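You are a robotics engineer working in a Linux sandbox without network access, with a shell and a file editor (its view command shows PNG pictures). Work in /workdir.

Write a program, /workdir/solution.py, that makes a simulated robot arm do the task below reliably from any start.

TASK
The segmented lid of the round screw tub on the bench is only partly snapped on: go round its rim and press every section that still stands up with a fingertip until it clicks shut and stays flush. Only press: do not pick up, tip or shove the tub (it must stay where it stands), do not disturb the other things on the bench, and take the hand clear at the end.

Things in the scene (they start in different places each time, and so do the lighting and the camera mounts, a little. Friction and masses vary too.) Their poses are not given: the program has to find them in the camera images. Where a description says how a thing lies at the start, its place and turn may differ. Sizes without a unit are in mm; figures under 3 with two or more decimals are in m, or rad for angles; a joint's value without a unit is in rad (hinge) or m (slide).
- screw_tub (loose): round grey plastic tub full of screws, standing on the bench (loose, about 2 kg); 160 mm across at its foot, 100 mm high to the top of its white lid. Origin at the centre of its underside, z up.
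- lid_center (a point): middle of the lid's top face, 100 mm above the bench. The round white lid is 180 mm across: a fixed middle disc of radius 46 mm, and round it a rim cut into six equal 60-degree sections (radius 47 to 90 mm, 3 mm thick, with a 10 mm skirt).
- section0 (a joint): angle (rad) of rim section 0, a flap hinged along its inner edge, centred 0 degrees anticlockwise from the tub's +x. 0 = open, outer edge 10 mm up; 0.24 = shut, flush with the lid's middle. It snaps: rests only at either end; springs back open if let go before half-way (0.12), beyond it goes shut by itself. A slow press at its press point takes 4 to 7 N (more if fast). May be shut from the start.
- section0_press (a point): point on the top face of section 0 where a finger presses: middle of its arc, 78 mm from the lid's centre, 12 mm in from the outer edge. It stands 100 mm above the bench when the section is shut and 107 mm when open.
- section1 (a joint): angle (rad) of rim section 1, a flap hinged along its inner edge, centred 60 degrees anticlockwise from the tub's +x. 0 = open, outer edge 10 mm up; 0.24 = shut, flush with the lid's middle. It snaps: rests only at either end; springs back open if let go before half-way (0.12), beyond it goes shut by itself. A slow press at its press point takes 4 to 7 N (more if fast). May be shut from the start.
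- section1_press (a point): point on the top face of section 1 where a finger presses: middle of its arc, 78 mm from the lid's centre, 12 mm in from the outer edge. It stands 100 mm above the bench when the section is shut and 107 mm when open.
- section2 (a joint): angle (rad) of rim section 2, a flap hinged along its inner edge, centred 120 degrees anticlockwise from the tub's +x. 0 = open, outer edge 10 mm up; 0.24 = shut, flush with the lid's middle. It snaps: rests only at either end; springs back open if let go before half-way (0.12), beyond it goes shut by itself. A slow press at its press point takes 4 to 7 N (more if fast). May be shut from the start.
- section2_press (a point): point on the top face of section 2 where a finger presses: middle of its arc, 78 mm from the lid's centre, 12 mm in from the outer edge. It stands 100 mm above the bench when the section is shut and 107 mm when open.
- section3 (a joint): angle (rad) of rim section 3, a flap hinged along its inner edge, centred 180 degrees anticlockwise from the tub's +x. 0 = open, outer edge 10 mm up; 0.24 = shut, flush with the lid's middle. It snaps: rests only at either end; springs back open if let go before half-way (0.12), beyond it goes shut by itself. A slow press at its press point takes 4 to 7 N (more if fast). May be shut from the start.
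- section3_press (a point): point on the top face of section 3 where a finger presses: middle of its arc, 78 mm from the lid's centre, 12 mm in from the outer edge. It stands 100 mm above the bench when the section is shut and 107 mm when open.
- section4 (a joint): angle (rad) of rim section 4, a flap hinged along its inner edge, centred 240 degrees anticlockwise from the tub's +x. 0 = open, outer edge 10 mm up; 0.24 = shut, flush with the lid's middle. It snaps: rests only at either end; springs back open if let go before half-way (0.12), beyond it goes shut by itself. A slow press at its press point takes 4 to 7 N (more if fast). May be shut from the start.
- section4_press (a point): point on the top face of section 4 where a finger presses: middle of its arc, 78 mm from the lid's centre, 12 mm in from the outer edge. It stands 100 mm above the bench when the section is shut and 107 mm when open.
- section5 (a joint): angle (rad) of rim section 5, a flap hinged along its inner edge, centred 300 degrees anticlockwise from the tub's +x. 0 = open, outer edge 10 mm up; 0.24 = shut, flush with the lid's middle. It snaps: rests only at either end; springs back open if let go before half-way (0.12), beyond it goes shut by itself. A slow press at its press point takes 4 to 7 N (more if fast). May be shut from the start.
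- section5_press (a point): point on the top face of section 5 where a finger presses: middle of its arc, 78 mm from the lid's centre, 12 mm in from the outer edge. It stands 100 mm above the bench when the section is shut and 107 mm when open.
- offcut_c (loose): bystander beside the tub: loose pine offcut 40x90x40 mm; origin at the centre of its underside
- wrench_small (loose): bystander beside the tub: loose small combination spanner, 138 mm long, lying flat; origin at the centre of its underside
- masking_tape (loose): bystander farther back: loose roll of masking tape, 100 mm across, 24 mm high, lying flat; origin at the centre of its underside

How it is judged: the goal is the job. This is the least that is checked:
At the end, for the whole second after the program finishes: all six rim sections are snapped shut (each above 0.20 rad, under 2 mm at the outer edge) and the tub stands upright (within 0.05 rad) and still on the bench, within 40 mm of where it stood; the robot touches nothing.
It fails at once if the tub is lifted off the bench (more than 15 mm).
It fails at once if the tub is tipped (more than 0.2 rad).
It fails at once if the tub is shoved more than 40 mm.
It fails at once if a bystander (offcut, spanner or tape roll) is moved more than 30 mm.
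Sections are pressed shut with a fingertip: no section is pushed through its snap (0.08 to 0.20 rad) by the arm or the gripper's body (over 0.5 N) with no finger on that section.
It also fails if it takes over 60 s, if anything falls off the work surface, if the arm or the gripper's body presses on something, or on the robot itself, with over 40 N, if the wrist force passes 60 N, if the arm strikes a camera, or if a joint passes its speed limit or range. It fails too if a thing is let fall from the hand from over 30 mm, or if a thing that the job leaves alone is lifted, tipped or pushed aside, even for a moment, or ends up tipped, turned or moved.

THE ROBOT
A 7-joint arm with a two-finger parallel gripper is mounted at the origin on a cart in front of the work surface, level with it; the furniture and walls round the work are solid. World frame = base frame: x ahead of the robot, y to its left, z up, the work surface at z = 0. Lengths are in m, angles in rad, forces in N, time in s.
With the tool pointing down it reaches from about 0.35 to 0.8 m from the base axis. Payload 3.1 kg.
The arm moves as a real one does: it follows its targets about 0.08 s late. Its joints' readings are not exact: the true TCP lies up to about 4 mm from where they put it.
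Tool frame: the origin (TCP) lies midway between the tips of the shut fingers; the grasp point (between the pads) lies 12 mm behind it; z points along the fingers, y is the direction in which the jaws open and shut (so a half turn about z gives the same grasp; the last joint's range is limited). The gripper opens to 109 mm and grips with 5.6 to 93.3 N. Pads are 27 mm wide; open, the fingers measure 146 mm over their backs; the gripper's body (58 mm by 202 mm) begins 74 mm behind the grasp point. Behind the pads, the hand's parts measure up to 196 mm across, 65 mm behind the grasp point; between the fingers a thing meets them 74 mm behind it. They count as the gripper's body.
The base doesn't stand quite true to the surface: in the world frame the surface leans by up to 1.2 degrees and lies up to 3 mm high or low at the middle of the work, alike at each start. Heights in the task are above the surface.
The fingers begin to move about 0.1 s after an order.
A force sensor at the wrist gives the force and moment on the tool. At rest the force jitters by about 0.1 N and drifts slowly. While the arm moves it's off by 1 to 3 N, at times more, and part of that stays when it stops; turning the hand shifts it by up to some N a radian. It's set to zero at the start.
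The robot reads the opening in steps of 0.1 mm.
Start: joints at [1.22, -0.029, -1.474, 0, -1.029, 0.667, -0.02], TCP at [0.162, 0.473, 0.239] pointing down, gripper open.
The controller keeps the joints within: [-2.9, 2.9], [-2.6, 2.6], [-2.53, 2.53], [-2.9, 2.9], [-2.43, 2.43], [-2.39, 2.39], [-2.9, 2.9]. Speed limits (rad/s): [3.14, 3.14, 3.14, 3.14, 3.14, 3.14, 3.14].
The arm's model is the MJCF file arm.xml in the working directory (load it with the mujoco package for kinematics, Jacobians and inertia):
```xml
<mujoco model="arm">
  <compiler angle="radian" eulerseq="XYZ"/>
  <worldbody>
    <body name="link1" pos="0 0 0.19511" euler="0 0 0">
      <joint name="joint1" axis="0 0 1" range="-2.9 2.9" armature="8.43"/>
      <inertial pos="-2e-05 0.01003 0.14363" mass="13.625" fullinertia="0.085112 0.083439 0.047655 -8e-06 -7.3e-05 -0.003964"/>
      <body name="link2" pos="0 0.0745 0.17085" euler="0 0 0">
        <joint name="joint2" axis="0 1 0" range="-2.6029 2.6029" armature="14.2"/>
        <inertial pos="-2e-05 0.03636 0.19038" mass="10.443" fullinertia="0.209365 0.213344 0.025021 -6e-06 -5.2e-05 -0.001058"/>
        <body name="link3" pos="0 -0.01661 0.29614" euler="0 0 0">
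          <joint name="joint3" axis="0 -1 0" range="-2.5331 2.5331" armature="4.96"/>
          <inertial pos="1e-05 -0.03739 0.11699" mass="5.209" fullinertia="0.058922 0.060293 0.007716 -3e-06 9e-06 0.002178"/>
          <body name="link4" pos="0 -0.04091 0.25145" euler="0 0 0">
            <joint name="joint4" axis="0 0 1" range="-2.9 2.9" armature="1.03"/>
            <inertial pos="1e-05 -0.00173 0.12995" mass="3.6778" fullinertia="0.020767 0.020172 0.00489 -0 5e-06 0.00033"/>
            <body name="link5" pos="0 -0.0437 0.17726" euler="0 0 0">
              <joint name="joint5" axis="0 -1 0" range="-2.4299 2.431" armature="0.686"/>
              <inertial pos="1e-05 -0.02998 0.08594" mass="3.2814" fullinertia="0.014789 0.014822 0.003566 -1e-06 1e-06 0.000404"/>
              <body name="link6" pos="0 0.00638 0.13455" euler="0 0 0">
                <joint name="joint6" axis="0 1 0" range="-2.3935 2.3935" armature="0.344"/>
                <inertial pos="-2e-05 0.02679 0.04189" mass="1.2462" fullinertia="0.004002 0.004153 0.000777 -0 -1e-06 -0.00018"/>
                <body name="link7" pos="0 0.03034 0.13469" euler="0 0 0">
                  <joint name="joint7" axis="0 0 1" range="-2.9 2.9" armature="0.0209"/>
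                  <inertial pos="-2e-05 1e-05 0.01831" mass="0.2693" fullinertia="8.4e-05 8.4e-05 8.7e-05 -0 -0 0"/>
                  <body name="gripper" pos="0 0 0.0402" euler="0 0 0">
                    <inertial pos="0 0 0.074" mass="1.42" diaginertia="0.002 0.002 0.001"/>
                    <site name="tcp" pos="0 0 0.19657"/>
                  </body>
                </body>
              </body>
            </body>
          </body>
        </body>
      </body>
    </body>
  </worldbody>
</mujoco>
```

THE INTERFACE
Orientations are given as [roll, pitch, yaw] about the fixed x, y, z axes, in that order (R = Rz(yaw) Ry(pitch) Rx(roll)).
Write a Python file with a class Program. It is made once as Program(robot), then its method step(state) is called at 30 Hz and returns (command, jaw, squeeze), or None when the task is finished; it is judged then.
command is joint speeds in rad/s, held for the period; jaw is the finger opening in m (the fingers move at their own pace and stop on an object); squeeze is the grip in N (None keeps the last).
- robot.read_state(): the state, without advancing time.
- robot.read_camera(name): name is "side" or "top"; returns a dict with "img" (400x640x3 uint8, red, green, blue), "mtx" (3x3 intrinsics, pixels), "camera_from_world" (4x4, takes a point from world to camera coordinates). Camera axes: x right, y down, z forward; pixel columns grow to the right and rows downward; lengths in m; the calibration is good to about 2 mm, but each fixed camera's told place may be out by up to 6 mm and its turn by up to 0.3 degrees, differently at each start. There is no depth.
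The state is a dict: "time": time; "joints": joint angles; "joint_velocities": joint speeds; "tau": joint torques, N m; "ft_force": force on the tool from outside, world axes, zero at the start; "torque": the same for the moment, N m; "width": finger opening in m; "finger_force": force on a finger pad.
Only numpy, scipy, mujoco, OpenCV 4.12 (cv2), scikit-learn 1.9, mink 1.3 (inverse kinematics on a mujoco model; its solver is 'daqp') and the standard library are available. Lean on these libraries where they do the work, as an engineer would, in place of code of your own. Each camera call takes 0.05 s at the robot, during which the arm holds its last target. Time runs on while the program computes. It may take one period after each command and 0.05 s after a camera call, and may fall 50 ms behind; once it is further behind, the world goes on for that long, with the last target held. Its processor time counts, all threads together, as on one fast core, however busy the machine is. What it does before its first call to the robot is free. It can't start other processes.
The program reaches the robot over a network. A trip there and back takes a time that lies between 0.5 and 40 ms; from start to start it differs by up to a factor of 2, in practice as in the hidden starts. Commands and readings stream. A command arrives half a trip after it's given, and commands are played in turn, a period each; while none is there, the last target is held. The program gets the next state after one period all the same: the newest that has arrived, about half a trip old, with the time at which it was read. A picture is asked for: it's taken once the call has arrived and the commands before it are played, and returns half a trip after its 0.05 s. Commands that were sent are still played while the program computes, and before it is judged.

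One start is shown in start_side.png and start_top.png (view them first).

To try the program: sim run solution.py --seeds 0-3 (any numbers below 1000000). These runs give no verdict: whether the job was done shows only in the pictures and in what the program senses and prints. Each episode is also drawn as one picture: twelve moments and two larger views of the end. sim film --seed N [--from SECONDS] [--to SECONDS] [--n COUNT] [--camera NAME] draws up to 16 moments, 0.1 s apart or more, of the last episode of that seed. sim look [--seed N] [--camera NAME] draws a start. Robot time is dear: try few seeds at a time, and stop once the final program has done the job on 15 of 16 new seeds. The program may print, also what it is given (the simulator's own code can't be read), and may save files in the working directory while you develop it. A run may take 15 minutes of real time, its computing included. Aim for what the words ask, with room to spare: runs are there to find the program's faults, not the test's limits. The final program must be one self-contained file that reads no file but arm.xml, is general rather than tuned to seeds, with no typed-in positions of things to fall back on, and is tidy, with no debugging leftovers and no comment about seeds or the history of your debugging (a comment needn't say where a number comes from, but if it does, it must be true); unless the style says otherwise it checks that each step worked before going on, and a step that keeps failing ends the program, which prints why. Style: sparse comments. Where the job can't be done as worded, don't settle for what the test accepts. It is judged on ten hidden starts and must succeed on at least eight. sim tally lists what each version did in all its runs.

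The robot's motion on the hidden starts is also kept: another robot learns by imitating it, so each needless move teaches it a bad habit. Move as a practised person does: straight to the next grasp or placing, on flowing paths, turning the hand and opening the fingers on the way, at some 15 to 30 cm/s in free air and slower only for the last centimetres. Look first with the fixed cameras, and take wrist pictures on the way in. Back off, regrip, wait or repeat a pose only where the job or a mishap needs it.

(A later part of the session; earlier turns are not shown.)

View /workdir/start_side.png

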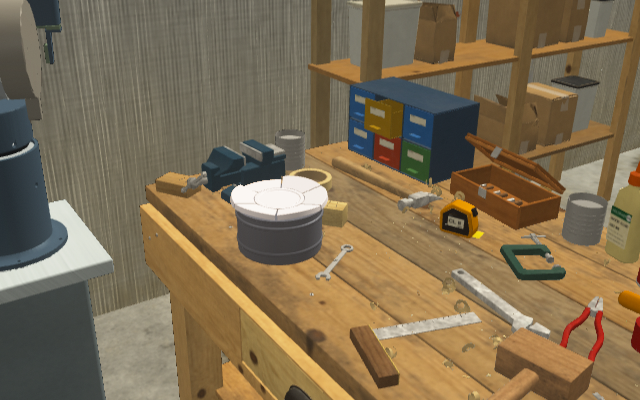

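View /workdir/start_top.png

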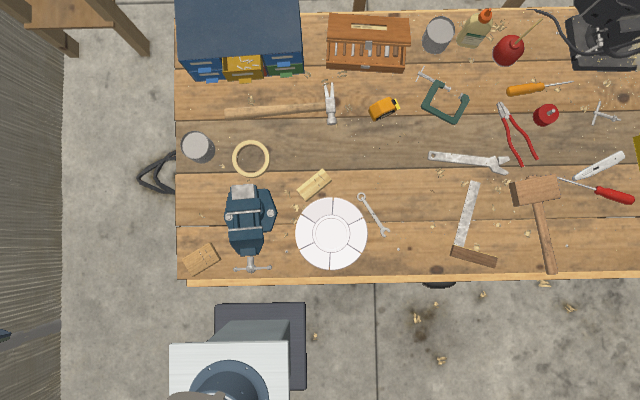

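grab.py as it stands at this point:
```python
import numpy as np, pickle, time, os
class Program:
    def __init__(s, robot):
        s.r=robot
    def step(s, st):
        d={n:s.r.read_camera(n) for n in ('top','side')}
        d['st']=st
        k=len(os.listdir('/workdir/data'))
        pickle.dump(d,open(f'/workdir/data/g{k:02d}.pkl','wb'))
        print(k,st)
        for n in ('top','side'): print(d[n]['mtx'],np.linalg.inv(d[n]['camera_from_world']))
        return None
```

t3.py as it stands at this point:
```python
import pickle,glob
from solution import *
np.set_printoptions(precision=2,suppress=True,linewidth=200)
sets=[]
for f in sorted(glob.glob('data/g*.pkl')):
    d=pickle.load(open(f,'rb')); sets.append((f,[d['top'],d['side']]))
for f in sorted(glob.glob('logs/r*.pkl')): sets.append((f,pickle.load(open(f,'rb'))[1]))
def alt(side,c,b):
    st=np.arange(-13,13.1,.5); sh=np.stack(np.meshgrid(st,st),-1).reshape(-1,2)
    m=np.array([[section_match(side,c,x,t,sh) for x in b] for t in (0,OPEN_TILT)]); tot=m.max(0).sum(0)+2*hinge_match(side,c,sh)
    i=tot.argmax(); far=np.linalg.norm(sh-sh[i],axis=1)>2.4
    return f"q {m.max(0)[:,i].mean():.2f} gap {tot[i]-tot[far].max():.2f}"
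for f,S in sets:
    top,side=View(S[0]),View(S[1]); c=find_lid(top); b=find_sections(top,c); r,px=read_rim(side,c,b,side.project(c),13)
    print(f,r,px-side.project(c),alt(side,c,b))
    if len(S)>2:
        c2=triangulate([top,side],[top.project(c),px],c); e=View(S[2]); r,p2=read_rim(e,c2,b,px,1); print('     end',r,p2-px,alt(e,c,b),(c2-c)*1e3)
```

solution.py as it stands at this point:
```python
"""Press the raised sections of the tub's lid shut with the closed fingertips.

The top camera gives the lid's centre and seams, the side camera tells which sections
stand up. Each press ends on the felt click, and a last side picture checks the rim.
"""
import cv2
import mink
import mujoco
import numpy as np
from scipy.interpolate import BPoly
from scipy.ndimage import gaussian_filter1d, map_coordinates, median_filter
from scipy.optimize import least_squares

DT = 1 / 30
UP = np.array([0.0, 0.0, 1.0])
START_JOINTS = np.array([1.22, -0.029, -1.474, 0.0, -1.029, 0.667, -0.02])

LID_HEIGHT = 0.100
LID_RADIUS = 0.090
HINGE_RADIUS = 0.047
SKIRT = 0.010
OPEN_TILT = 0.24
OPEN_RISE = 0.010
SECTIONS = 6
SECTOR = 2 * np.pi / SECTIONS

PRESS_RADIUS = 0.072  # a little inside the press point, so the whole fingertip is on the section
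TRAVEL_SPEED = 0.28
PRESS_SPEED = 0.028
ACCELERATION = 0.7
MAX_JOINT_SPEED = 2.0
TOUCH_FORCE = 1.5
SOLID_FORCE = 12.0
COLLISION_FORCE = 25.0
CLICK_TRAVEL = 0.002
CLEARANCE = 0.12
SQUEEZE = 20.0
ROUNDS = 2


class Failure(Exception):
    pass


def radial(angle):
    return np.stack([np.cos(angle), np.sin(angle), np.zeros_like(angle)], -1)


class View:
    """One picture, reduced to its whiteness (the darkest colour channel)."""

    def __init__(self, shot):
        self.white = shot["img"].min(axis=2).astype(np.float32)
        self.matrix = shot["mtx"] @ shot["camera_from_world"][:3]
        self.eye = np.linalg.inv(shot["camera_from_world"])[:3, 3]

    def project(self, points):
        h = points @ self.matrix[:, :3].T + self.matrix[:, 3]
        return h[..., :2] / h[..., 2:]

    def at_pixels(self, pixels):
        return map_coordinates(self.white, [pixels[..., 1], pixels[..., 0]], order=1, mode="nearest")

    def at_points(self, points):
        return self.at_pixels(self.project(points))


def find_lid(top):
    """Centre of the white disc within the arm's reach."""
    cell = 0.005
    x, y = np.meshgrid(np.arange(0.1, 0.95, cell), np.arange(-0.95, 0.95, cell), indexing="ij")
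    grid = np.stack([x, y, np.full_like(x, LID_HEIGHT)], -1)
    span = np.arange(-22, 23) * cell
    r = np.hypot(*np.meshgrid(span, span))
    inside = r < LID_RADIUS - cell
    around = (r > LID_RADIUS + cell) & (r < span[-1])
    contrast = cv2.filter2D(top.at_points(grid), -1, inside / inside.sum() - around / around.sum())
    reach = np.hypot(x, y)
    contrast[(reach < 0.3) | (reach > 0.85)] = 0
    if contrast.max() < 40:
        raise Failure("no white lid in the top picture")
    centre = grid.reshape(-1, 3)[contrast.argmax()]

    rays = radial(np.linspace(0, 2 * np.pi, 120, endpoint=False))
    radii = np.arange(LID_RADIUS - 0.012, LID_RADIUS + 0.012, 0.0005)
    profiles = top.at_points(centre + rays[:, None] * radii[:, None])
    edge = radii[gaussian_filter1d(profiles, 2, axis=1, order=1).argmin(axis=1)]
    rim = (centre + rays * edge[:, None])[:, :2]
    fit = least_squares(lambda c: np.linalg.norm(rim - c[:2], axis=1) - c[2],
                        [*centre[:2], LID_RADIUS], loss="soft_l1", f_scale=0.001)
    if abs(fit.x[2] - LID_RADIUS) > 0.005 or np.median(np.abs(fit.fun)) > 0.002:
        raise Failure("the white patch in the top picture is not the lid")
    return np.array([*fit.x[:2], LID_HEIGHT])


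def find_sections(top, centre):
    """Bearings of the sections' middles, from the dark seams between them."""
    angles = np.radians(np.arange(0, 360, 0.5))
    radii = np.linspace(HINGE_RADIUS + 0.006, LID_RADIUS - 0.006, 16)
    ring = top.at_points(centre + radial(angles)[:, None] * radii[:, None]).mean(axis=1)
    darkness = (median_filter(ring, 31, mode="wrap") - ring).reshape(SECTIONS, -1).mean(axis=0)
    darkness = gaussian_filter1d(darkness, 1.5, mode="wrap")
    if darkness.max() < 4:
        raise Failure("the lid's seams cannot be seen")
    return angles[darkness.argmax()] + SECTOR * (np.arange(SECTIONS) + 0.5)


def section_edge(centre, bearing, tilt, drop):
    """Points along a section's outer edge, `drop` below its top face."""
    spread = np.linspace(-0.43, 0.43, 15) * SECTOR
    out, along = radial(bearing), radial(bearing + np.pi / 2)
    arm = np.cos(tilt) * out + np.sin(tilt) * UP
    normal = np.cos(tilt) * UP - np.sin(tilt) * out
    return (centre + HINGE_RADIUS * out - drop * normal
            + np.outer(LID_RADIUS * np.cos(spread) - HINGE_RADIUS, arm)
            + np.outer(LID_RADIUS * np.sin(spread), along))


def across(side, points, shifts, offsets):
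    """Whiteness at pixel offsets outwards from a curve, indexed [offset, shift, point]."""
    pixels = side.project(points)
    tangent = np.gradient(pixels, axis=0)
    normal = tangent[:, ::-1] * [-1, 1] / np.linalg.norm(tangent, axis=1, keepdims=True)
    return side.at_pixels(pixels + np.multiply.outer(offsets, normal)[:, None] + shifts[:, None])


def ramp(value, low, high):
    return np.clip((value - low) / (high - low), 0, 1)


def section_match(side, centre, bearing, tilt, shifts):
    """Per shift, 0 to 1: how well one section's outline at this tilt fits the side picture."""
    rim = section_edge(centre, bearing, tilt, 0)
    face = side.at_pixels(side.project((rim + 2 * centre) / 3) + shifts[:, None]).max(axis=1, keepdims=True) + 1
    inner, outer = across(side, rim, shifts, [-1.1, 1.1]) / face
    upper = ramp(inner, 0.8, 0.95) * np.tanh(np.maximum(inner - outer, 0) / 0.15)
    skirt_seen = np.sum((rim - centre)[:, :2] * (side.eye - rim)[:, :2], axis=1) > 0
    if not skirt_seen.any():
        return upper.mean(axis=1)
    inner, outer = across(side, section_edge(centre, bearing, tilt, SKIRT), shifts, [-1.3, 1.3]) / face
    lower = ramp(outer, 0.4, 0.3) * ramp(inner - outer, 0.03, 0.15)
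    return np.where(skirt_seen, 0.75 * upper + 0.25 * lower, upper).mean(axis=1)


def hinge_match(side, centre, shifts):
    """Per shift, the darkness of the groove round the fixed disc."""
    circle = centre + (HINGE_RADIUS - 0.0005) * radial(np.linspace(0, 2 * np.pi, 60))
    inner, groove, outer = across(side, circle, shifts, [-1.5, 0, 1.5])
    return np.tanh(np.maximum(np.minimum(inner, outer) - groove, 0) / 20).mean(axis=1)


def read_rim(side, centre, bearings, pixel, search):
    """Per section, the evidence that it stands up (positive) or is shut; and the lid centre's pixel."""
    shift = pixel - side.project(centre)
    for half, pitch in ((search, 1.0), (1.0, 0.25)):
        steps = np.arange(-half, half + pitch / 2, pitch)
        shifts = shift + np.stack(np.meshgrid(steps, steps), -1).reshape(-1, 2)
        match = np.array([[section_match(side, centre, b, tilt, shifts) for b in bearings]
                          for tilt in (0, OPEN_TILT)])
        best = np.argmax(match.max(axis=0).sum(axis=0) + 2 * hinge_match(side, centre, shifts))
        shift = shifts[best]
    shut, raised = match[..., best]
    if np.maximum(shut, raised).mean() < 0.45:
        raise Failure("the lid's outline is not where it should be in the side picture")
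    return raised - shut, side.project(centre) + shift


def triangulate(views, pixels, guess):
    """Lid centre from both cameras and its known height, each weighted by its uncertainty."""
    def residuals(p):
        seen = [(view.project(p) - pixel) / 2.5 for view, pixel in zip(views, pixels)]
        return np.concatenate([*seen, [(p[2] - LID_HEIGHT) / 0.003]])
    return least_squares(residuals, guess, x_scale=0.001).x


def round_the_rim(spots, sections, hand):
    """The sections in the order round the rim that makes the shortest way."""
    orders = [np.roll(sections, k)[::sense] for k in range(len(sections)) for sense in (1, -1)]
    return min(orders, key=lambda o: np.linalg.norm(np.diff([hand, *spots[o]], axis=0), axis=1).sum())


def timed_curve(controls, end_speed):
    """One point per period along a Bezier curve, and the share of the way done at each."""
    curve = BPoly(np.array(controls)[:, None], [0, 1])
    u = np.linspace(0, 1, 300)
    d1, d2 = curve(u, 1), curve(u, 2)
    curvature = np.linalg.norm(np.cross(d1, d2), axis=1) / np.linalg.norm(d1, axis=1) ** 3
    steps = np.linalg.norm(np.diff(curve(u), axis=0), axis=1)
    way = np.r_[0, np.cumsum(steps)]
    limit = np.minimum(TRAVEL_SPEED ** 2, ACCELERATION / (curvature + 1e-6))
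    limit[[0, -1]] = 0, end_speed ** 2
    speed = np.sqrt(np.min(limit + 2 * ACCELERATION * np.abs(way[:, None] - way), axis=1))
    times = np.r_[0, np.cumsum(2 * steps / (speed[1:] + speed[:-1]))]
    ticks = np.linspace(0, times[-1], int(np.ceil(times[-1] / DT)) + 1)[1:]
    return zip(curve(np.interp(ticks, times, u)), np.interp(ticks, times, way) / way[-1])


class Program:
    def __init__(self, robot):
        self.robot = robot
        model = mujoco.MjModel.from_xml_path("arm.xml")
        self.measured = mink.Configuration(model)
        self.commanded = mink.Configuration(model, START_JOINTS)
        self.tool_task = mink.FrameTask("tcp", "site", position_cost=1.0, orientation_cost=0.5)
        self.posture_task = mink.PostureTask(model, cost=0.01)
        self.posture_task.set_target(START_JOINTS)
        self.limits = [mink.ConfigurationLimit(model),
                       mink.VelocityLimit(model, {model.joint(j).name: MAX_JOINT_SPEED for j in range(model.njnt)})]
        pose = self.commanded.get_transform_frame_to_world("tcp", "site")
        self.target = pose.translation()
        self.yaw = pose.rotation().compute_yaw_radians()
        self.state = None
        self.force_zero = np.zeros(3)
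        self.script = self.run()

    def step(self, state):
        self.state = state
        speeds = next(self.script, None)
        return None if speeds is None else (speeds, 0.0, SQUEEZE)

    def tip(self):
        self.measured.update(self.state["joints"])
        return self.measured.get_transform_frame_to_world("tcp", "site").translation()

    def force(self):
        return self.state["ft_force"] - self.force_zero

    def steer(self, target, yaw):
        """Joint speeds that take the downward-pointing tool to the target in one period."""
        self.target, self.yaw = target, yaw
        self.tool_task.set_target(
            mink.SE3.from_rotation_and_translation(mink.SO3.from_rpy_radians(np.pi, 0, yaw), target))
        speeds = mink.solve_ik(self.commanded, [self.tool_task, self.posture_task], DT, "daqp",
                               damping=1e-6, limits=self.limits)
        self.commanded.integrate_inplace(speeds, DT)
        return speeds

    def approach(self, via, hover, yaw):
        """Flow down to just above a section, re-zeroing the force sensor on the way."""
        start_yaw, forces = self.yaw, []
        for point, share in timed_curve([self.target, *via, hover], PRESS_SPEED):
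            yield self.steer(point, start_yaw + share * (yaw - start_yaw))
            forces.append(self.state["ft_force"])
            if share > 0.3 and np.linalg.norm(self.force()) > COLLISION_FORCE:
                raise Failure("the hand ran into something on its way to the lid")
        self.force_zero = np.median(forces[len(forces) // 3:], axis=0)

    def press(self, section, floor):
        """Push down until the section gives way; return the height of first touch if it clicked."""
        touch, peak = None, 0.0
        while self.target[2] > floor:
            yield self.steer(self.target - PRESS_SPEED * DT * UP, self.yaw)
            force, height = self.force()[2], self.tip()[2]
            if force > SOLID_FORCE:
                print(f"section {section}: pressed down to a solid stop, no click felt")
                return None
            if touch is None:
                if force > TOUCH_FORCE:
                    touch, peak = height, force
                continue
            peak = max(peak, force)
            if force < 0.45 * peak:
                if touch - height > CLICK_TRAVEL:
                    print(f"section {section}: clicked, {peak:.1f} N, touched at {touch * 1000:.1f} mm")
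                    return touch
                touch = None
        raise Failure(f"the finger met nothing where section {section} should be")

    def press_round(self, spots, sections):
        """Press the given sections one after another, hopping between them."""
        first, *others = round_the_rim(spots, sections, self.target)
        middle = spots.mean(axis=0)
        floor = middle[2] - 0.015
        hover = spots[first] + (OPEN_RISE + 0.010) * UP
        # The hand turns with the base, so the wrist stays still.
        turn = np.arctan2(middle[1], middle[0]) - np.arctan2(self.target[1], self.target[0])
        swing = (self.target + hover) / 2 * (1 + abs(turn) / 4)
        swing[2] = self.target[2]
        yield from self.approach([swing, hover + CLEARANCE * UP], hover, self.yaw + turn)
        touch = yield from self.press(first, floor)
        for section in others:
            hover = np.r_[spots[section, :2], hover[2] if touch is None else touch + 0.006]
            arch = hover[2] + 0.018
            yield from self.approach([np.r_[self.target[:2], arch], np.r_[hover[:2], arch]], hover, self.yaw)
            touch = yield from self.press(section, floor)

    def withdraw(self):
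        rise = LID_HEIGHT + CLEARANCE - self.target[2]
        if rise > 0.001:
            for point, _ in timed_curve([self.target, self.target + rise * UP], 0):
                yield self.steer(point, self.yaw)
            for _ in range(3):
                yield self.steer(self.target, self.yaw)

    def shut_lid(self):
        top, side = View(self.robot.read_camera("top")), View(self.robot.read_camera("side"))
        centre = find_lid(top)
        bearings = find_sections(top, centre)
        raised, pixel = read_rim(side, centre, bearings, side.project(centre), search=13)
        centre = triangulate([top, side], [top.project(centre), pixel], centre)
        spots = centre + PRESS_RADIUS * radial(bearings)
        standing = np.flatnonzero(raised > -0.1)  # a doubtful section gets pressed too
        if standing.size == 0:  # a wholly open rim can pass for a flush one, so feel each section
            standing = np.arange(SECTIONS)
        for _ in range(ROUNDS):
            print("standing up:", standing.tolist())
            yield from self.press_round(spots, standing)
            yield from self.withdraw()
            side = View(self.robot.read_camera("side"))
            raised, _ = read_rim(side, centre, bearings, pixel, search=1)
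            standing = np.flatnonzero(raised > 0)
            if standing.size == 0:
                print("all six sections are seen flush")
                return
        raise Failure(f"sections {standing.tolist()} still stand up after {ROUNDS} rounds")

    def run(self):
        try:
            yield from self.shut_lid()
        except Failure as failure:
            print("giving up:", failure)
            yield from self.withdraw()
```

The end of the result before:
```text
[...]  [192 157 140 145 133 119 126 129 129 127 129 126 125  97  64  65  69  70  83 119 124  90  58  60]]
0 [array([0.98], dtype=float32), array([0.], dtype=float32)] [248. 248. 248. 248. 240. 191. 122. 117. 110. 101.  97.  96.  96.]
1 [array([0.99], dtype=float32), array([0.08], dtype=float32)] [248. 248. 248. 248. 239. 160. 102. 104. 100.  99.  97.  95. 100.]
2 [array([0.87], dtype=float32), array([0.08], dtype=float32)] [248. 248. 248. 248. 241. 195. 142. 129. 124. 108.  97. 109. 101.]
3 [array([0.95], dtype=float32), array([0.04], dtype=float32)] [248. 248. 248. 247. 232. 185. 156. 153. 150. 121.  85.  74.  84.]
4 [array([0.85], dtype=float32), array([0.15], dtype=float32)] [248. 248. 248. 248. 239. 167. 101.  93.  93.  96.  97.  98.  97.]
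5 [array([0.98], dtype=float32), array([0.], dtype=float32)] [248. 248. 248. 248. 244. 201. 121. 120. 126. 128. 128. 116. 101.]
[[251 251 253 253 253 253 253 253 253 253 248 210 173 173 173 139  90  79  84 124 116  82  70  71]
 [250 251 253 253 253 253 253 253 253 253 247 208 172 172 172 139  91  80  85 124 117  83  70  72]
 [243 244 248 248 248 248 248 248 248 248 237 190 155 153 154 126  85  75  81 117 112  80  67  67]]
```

```bash
cd /workdir; sed -i 's/shifts, \[-1.1, 1.1\])/shifts, [-1.8, 1.0])/; s/shifts, \[-1.3, 1.3\])/shifts, [-1.8, 0.7])/; s/ramp(inner, 0.8, 0.95)/ramp(inner, 0.8, 0.93)/' solution.py; python t3.py
```

```text
data/g00.pkl [-1.    0.92  0.56 -0.96  0.75  0.59] [-2.5  1.5] q 0.93 gap 2.43
data/g01.pkl [ 0.97 -0.7   0.76  0.76  0.63  0.88] [-0.5  0. ] q 0.88 gap 2.21
data/g02.pkl [0.92 0.64 0.68 0.6  0.55 0.87] [6.25 2.5 ] q 0.84 gap 0.96
data/g03.pkl [ 0.94  0.69 -0.87  0.76  0.69 -0.93] [-2.75 -2.25] q 0.90 gap 2.01
data/g04.pkl [0.99 0.86 0.89 0.72 0.87 0.79] [ 0.75 -4.25] q 0.93 gap 1.27
data/g05.pkl [ 0.95  1.   -0.66  0.69  0.72  0.66] [-1.25 -1.75] q 0.87 gap 1.06
data/g06.pkl [-1.    0.59  0.72 -0.85  0.55  0.97] [3.75 1.75] q 0.89 gap 2.11
data/g07.pkl [ 0.99 -0.75  0.65  0.2  -0.62  1.  ] [-2.75 -1.  ] q 0.83 gap 1.55
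logs/r39878.pkl [0.92 0.64 0.68 0.6  0.55 0.87] [6.25 2.5 ] q 0.84 gap 0.96
     end [-0.93 -0.74 -0.83 -0.73 -0.73 -0.94] [-0.25 -0.25] q 0.90 gap 0.88 [ 5.19 -5.82 -1.13]
logs/r56979.pkl [ 0.97 -0.7   0.76  0.76  0.63  0.88] [-0.5  0. ] q 0.88 gap 2.21
     end [-0.96 -0.73 -0.84 -0.84 -0.64 -0.93] [0.25 0.  ] q 0.92 gap 0.97 [-0.51  0.33 -0.  ]
logs/r9208.pkl [ 0.94  0.69 -0.87  0.76  0.69 -0.93] [-2.75 -2.25] q 0.90 gap 2.01
     end [-0.97 -0.83 -0.85 -0.92 -0.59 -0.99] [0. 0.] q 0.95 gap 0.69 [-1.7   3.51  0.98]
```

```bash
cd /workdir; sed -i "s/k=len(os.listdir('\/workdir\/data'))/k=int(d['top']['img'].sum()%100000)+100/; /print/d" grab.py; sim run grab.py --seeds 10-33 | tail -1; python t3.py | grep data
```

```text
24 run
data/g00.pkl [-1.    0.92  0.56 -0.96  0.75  0.59] [-2.5  1.5] q 0.93 gap 2.43
data/g01.pkl [ 0.97 -0.7   0.76  0.76  0.63  0.88] [-0.5  0. ] q 0.88 gap 2.21
data/g02.pkl [0.92 0.64 0.68 0.6  0.55 0.87] [6.25 2.5 ] q 0.84 gap 0.96
data/g03.pkl [ 0.94  0.69 -0.87  0.76  0.69 -0.93] [-2.75 -2.25] q 0.90 gap 2.01
data/g04.pkl [0.99 0.86 0.89 0.72 0.87 0.79] [ 0.75 -4.25] q 0.93 gap 1.27
data/g05.pkl [ 0.95  1.   -0.66  0.69  0.72  0.66] [-1.25 -1.75] q 0.87 gap 1.06
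data/g06.pkl [-1.    0.59  0.72 -0.85  0.55  0.97] [3.75 1.75] q 0.89 gap 2.11
data/g07.pkl [ 0.99 -0.75  0.65  0.2  -0.62  1.  ] [-2.75 -1.  ] q 0.83 gap 1.55
data/g10540.pkl [ 0.94 -0.98  0.82  0.75  0.79  0.71] [ 1.75 -2.75] q 0.92 gap 1.58
data/g1156.pkl [-1.    0.9   0.69  0.57  0.74  0.72] [ 1.25 -0.5 ] q 0.86 gap 2.04
data/g12426.pkl [-1.    0.93  0.68 -0.95  0.69  0.6 ] [1.75 1.25] q 0.93 gap 2.52
data/g22894.pkl [0.9  0.87 0.75 0.72 0.77 0.65] [-0.5  1. ] q 0.88 gap 0.87
data/g24719.pkl [ 0.93  0.66  0.51 -0.93  0.66  0.89] [1. 2.] q 0.89 gap 1.71
data/g27142.pkl [-0.97  0.67  0.72  0.21  0.46  0.96] [0.5 1. ] q 0.83 gap 1.66
data/g27773.pkl [-1.    0.65  0.46 -0.95  0.64  0.96] [4.  0.5] q 0.91 gap 2.27
data/g27889.pkl [ 0.95  1.   -0.65  0.76  0.76  0.62] [-2.   -0.25] q 0.90 gap 1.25
data/g33630.pkl [0.93 0.95 0.59 0.66 0.71 0.67] [ 1.5  -0.25] q 0.86 gap 0.59
data/g3601.pkl [ 0.98  0.98 -0.66  0.13 -0.68 -0.75] [ 1.  -2.5] q 0.83 gap 2.41
data/g44593.pkl [ 1.   -0.67  0.74  0.74 -0.71  0.99] [ 2.25 -4.  ] q 0.88 gap 2.51
data/g45797.pkl [-0.99  0.94  0.56 -0.95  0.73  0.61] [-1.75 -1.5 ] q 0.92 gap 2.32
data/g48070.pkl [0.93 0.95 0.65 0.62 0.6  0.72] [-1.75  3.5 ] q 0.85 gap 0.65
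data/g60794.pkl [ 0.93  0.63 -0.86  0.71  0.44 -0.98] [ 1.5 -4. ] q 0.88 gap 2.68
data/g67744.pkl [ 0.95  0.53 -0.88  0.76  0.66 -0.98] [-4.   0.5] q 0.89 gap 2.63
data/g68320.pkl [0.93 0.69 0.84 0.71 0.71 0.9 ] [ 0.25 -3.25] q 0.91 gap 0.81
data/g74352.pkl [ 0.98  0.96  0.64  0.7   0.74 -0.66] [-3.    2.25] q 0.87 gap 1.36
data/g79223.pkl [0.93 0.97 0.6  0.73 0.65 0.65] [4.75 1.25] q 0.86 gap 0.40
data/g84783.pkl [1.   0.77 0.78 0.71 0.69 0.9 ] [-4.   1.5] q 0.88 gap 1.04
data/g88865.pkl [ 0.99 -0.68  0.78  0.7   0.58  0.96] [-1.75  1.  ] q 0.89 gap 1.85
data/g89630.pkl [0.95 0.66 0.77 0.69 0.54 0.96] [-0.25  1.5 ] q 0.89 gap 0.71
data/g90834.pkl [ 0.95  0.91  0.67 -0.98  0.72  0.53] [0.25 3.75] q 0.93 gap 1.53
data/g91554.pkl [ 0.97  0.59 -0.51 -0.38  0.42  0.98] [-0.75 -0.5 ] q 0.81 gap 1.60
data/g95243.pkl [ 0.94  0.93 -0.7   0.49  0.5   0.59] [-2.25 -1.75] q 0.81 gap 1.49
```

```bash
cd /workdir; cat > v3.py <<'E'
import pickle,sys
from solution import *
np.set_printoptions(precision=2,suppress=True,linewidth=200)
rows=[]
for n in sys.argv[1:]:
    d=pickle.load(open(f'data/g{n}.pkl','rb'))
    top,side=View(d['top']),View(d['side']); c=find_lid(top); b=find_sections(top,c); r,px=read_rim(side,c,b,side.project(c),13); s=px-side.project(c)
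    o=px.astype(int)-[60,32]
    im=cv2.resize(d['side']['img'][o[1]:o[1]+72,o[0]:o[0]+120],None,fx=7,fy=7,interpolation=cv2.INTER_CUBIC)
    for k in range(6):
        for q in (side.project(section_edge(c,b[k],OPEN_TILT*(r[k]>0),0))+s)[::2]:
            cv2.circle(im,tuple(((q-o+.5)*7).astype(int)),2,(255,0,0) if r[k]>0 else (0,180,0),-1)
    for k in (2,3): print(n,k,[section_match(side,c,b[k],t,s[None]) for t in (0,.24)],across(side,section_edge(c,b[k],0,0),s[None],np.arange(-7,9))[:,0,5:10].mean(1).round())
    rows.append(im)
cv2.imwrite('v.png',np.hstack([np.vstack(rows[::2]),np.vstack(rows[1::2])])[:,:,::-1])
E
python v3.py 91554 3601 27142 79223 95243 07
```

View /workdir/v.png

```text
91554 2 [array([0.63], dtype=float32), array([0.12], dtype=float32)] [193. 210. 212. 210. 210. 199. 152. 102.  90.  76.  73.  78.  83.  98. 106.  95.]
91554 3 [array([0.38], dtype=float32), array([0.], dtype=float32)] [202. 202. 202. 202. 203. 215. 214. 206. 204. 201. 164. 108. 102. 114. 113.  96.]
3601 2 [array([0.94], dtype=float32), array([0.28], dtype=float32)] [219. 219. 219. 219. 219. 219. 192. 101.  38.  37.  38.  44.  51.  53.  51.  54.]
3601 3 [array([0.25], dtype=float32), array([0.38], dtype=float32)] [208. 203. 192. 190. 191. 181. 144. 111.  94.  72.  62.  64.  69.  79. 102. 110.]
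27142 2 [array([0.03], dtype=float32), array([0.75], dtype=float32)] [243. 235. 205. 185. 183. 183. 167. 127.  88.  71.  68.  76.  88.  97.  91.  75.]
27142 3 [array([0.24], dtype=float32), array([0.45], dtype=float32)] [241. 234. 221. 218. 217. 212. 178. 132. 114.  95.  81.  83.  87.  91. 114. 126.]
79223 2 [array([0.27], dtype=float32), array([0.88], dtype=float32)] [254. 254. 254. 239. 188. 145. 137. 123. 103.  98.  96.  92.  95. 104. 112. 116.]
79223 3 [array([0.], dtype=float32), array([0.73], dtype=float32)] [253. 237. 196. 187. 187. 189. 200. 207. 174. 105.  65.  65.  68.  70. 103. 167.]
95243 2 [array([0.95], dtype=float32), array([0.25], dtype=float32)] [213. 213. 213. 214. 213. 213. 191. 108.  65.  65.  64.  64.  64.  64.  64.  64.]
95243 3 [array([0.05], dtype=float32), array([0.55], dtype=float32)] [197. 190. 176. 171. 171. 169. 149. 126. 111.  95.  86.  87.  88.  93. 109. 117.]
07 2 [array([0.09], dtype=float32), array([0.74], dtype=float32)] [254. 253. 239. 210. 205. 205. 196. 159.  95.  72.  84.  92. 101. 109.  92.  70.]
07 3 [array([0.3], dtype=float32), array([0.5], dtype=float32)] [253. 247. 232. 226. 226. 222. 205. 185. 160. 115.  86.  86.  89.  91. 123. 166.]
```

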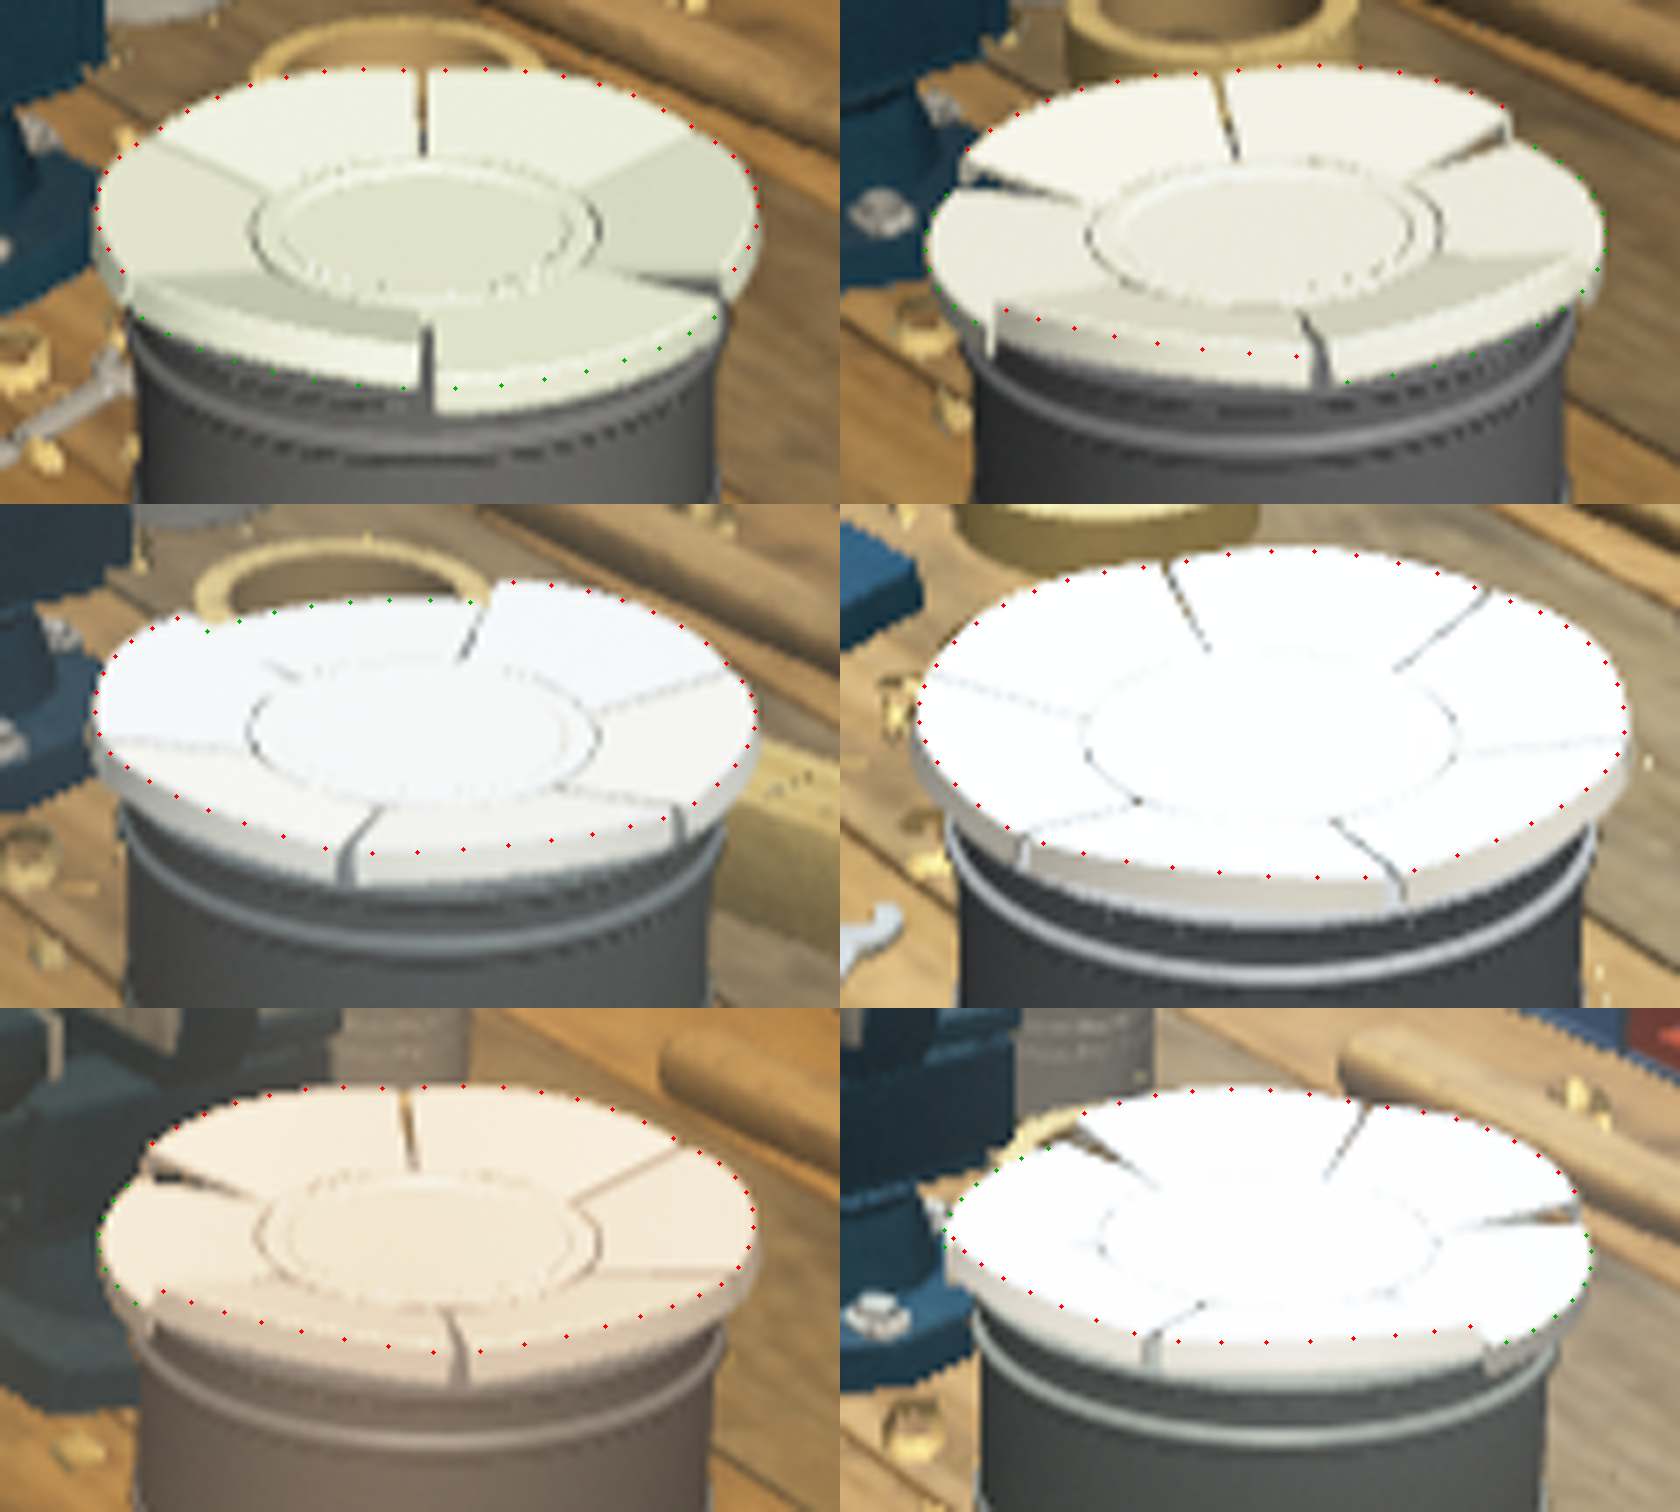

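```bash
cd /workdir; python - <<'E'
s=open('solution.py').read()
a=s.index("def section_match"); b=s.index("def hinge_match")
s=s[:a]+'''def section_match(side, centre, bearing, shifts):
    """Per shift, 0 to 1: how well one section fits the side picture when shut, and when raised."""
    def level(points):
        return side.at_pixels(side.project(points) + shifts[:, None]) + 1

    rim = section_edge(centre, bearing, 0, 0)
    disc = level(centre + (rim - centre) / 3).max(axis=1, keepdims=True)
    wall = level(centre + 0.88 * (rim - centre) - 0.04 * UP)
    face, edge, skirt = [], [], []
    for tilt in (0, OPEN_TILT):
        inner, outer = across(side, section_edge(centre, bearing, tilt, 0), shifts, [-1.8, 1.0]) / disc
        face.append(ramp(inner, 0.8, 0.93))
        edge.append(np.tanh(np.maximum(inner - outer, 0) / 0.15))
        # The skirt faces the same way as the tub's wall, so it is the brighter in any light.
        skirt.append(ramp(level(section_edge(centre, bearing, tilt, 0.55 * SKIRT)) / wall, 1.2, 1.55))
    near = np.sum((rim - centre)[:, :2] * (side.eye - rim)[:, :2], axis=1) > 0
    shut = face[0] * np.where(near, skirt[0] * (0.6 + 0.4 * edge[0]), edge[0])
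    raised = np.maximum(face[1] * edge[1], near * 0.8 * skirt[1] * (1 - skirt[0]))
    return shut.mean(axis=1), raised.mean(axis=1)


'''+s[b:]
old=s[s.index("        match = np.array([[section_match"):s.index("        best = np.argmax")]
s=s.replace(old,"        match = np.stack([section_match(side, centre, b, shifts) for b in bearings], axis=1)\n")
open('solution.py','w').write(s)
t=open('t3.py').read().replace("np.array([[section_match(side,c,x,t,sh) for x in b] for t in (0,OPEN_TILT)])","np.stack([section_match(side,c,x,sh) for x in b],1)")
open('t3.py','w').write(t)
E
python t3.py
cat > v3.py <<'E'
import pickle,sys,glob
from solution import *
rows=[]
for f in sorted(glob.glob('data/g*.pkl')):
    d=pickle.load(open(f,'rb'))
    top,side=View(d['top']),View(d['side']); c=find_lid(top); b=find_sections(top,c); r,px=read_rim(side,c,b,side.project(c),13); s=px-side.project(c)
    o=px.astype(int)-[58,29]
    im=cv2.resize(d['side']['img'][o[1]:o[1]+64,o[0]:o[0]+116],None,fx=4,fy=4,interpolation=cv2.INTER_CUBIC)
    for k in range(6):
        q=side.project(c+0.068*radial(b[k]))+s
        cv2.circle(im,tuple(((q-o+.5)*4).astype(int)),4,(255,0,0) if r[k]>0 else (0,180,0),-1)
    cv2.putText(im,f[6:-4],(0,15),0,.5,(255,255,255))
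    rows.append(im)
cv2.imwrite('v.png',np.vstack([np.hstack(rows[i:i+4]) for i in range(8,32,4)])[:,:,::-1])
E
python v3.py
```

View /workdir/v.png

```text
data/g00.pkl [-1.    0.9   0.67 -0.95  0.95  0.69] [-2.75  1.5 ] q 0.98 gap 2.45
data/g01.pkl [ 0.99 -0.61  0.98  0.98  0.74  0.88] [-0.25  0.  ] q 0.97 gap 2.40
data/g02.pkl [0.94 0.73 0.93 0.82 0.69 0.87] [6.25 2.5 ] q 0.94 gap 1.35
data/g03.pkl [ 0.94  0.75 -0.97  0.98  0.8  -0.93] [-2.75 -2.25] q 0.98 gap 2.11
data/g04.pkl [0.99 0.86 0.96 0.97 0.98 0.79] [ 0.75 -4.25] q 0.99 gap 1.61
data/g05.pkl [ 0.95  1.   -0.75  0.88  0.92  0.7 ] [-1.25 -1.75] q 0.97 gap 1.00
data/g06.pkl [-1.    0.63  0.93 -1.    0.68  0.97] [3.75 1.75] q 0.98 gap 2.16
data/g07.pkl [ 1.   -0.78  0.85  0.79 -0.8   1.  ] [-2.75 -1.25] q 0.92 gap 1.46
data/g10540.pkl [ 0.95 -0.99  0.89  0.96  0.95  0.71] [ 1.75 -3.  ] q 0.98 gap 1.71
data/g1156.pkl [-1.    0.91  0.76  0.8   0.88  0.73] [ 1.25 -0.75] q 0.94 gap 2.12
data/g12426.pkl [-1.    0.95  0.77 -0.95  0.84  0.69] [1.75 1.25] q 0.97 gap 2.52
data/g22894.pkl [0.93 0.89 0.77 0.83 0.8  0.7 ] [-0.5   0.75] q 0.92 gap 0.88
data/g24719.pkl [ 0.94  0.68  0.8  -0.99  0.75  0.92] [1.   1.75] q 0.96 gap 1.61
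data/g27142.pkl [-0.99  0.67  0.9   0.8   0.59  0.96] [0.5  0.75] q 0.93 gap 1.62
data/g27773.pkl [-1.    0.64  0.82 -0.99  0.75  0.96] [4.   0.25] q 0.96 gap 2.15
data/g27889.pkl [ 0.95  1.   -0.76  0.98  0.96  0.67] [-2.25 -0.25] q 0.99 gap 1.23
data/g33630.pkl [0.93 0.95 0.74 0.87 0.94 0.69] [ 1.5  -0.25] q 0.96 gap 0.78
data/g3601.pkl [ 1.    1.   -0.68  0.82  0.77 -0.65] [ 1.  -2.5] q 0.91 gap 2.03
data/g44593.pkl [ 1.   -0.73  0.96  0.95 -0.61  0.9 ] [ 2.25 -4.  ] q 0.93 gap 1.89
data/g45797.pkl [-0.99  0.94  0.68 -0.99  0.92  0.67] [-1.75 -1.5 ] q 0.98 gap 2.43
data/g48070.pkl [0.93 0.95 0.8  0.87 0.82 0.72] [-1.75  3.5 ] q 0.95 gap 0.86
data/g60794.pkl [ 0.93  0.69 -0.97  0.96  0.57 -0.98] [ 1.5 -4. ] q 0.97 gap 2.62
data/g67744.pkl [ 0.43  0.61 -0.97  0.98  0.74 -0.96] [-3.75  0.75] q 0.85 gap 2.11
data/g68320.pkl [0.94 0.69 0.96 0.94 0.85 0.89] [ 0.25 -3.5 ] q 0.98 gap 0.93
data/g74352.pkl [ 0.99  0.97  0.76  0.91  0.94 -0.66] [-3.    2.25] q 0.96 gap 1.24
data/g79223.pkl [0.94 0.96 0.72 0.91 0.82 0.65] [4.75 1.  ] q 0.95 gap 0.55
data/g84783.pkl [1.   0.77 0.95 0.96 0.82 0.9 ] [-4.   1.5] q 0.97 gap 1.27
data/g88865.pkl [ 0.99 -0.67  0.99  0.93  0.71  0.96] [-1.75  1.  ] q 0.97 gap 1.90
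data/g89630.pkl [0.95 0.7  0.96 0.88 0.69 0.96] [-0.25  1.5 ] q 0.97 gap 0.88
data/g90834.pkl [ 0.95  0.91  0.73 -0.99  0.92  0.61] [0.25 3.75] q 0.98 gap 1.37
data/g91554.pkl [ 0.98  0.7   0.8  -0.8   0.61  1.  ] [-0.75 -0.5 ] q 0.92 gap 1.61
data/g95243.pkl [ 0.96  0.97 -0.67  0.82  0.79  0.69] [-2.   -1.75] q 0.92 gap 1.27
logs/r39878.pkl [0.94 0.73 0.93 0.82 0.69 0.87] [6.25 2.5 ] q 0.94 gap 1.35
     end [-0.93 -0.73 -0.9  -0.88 -0.76 -0.93] [ 0.   -0.25] q 0.96 gap 0.90 [ 5.19 -5.82 -1.13]
logs/r56979.pkl [ 0.99 -0.61  0.98  0.98  0.74  0.88] [-0.25  0.  ] q 0.97 gap 2.40
     end [-0.96 -0.68 -0.92 -0.87 -0.72 -0.93] [0. 0.] q 0.95 gap 0.83 [-0.25  0.17 -0.  ]
logs/r9208.pkl [ 0.94  0.75 -0.97  0.98  0.8  -0.93] [-2.75 -2.25] q 0.98 gap 2.11
     end [-0.98 -0.82 -0.92 -0.93 -0.72 -0.99] [ 0.   -0.25] q 0.99 gap 0.71 [-1.7   3.51  0.98]
```

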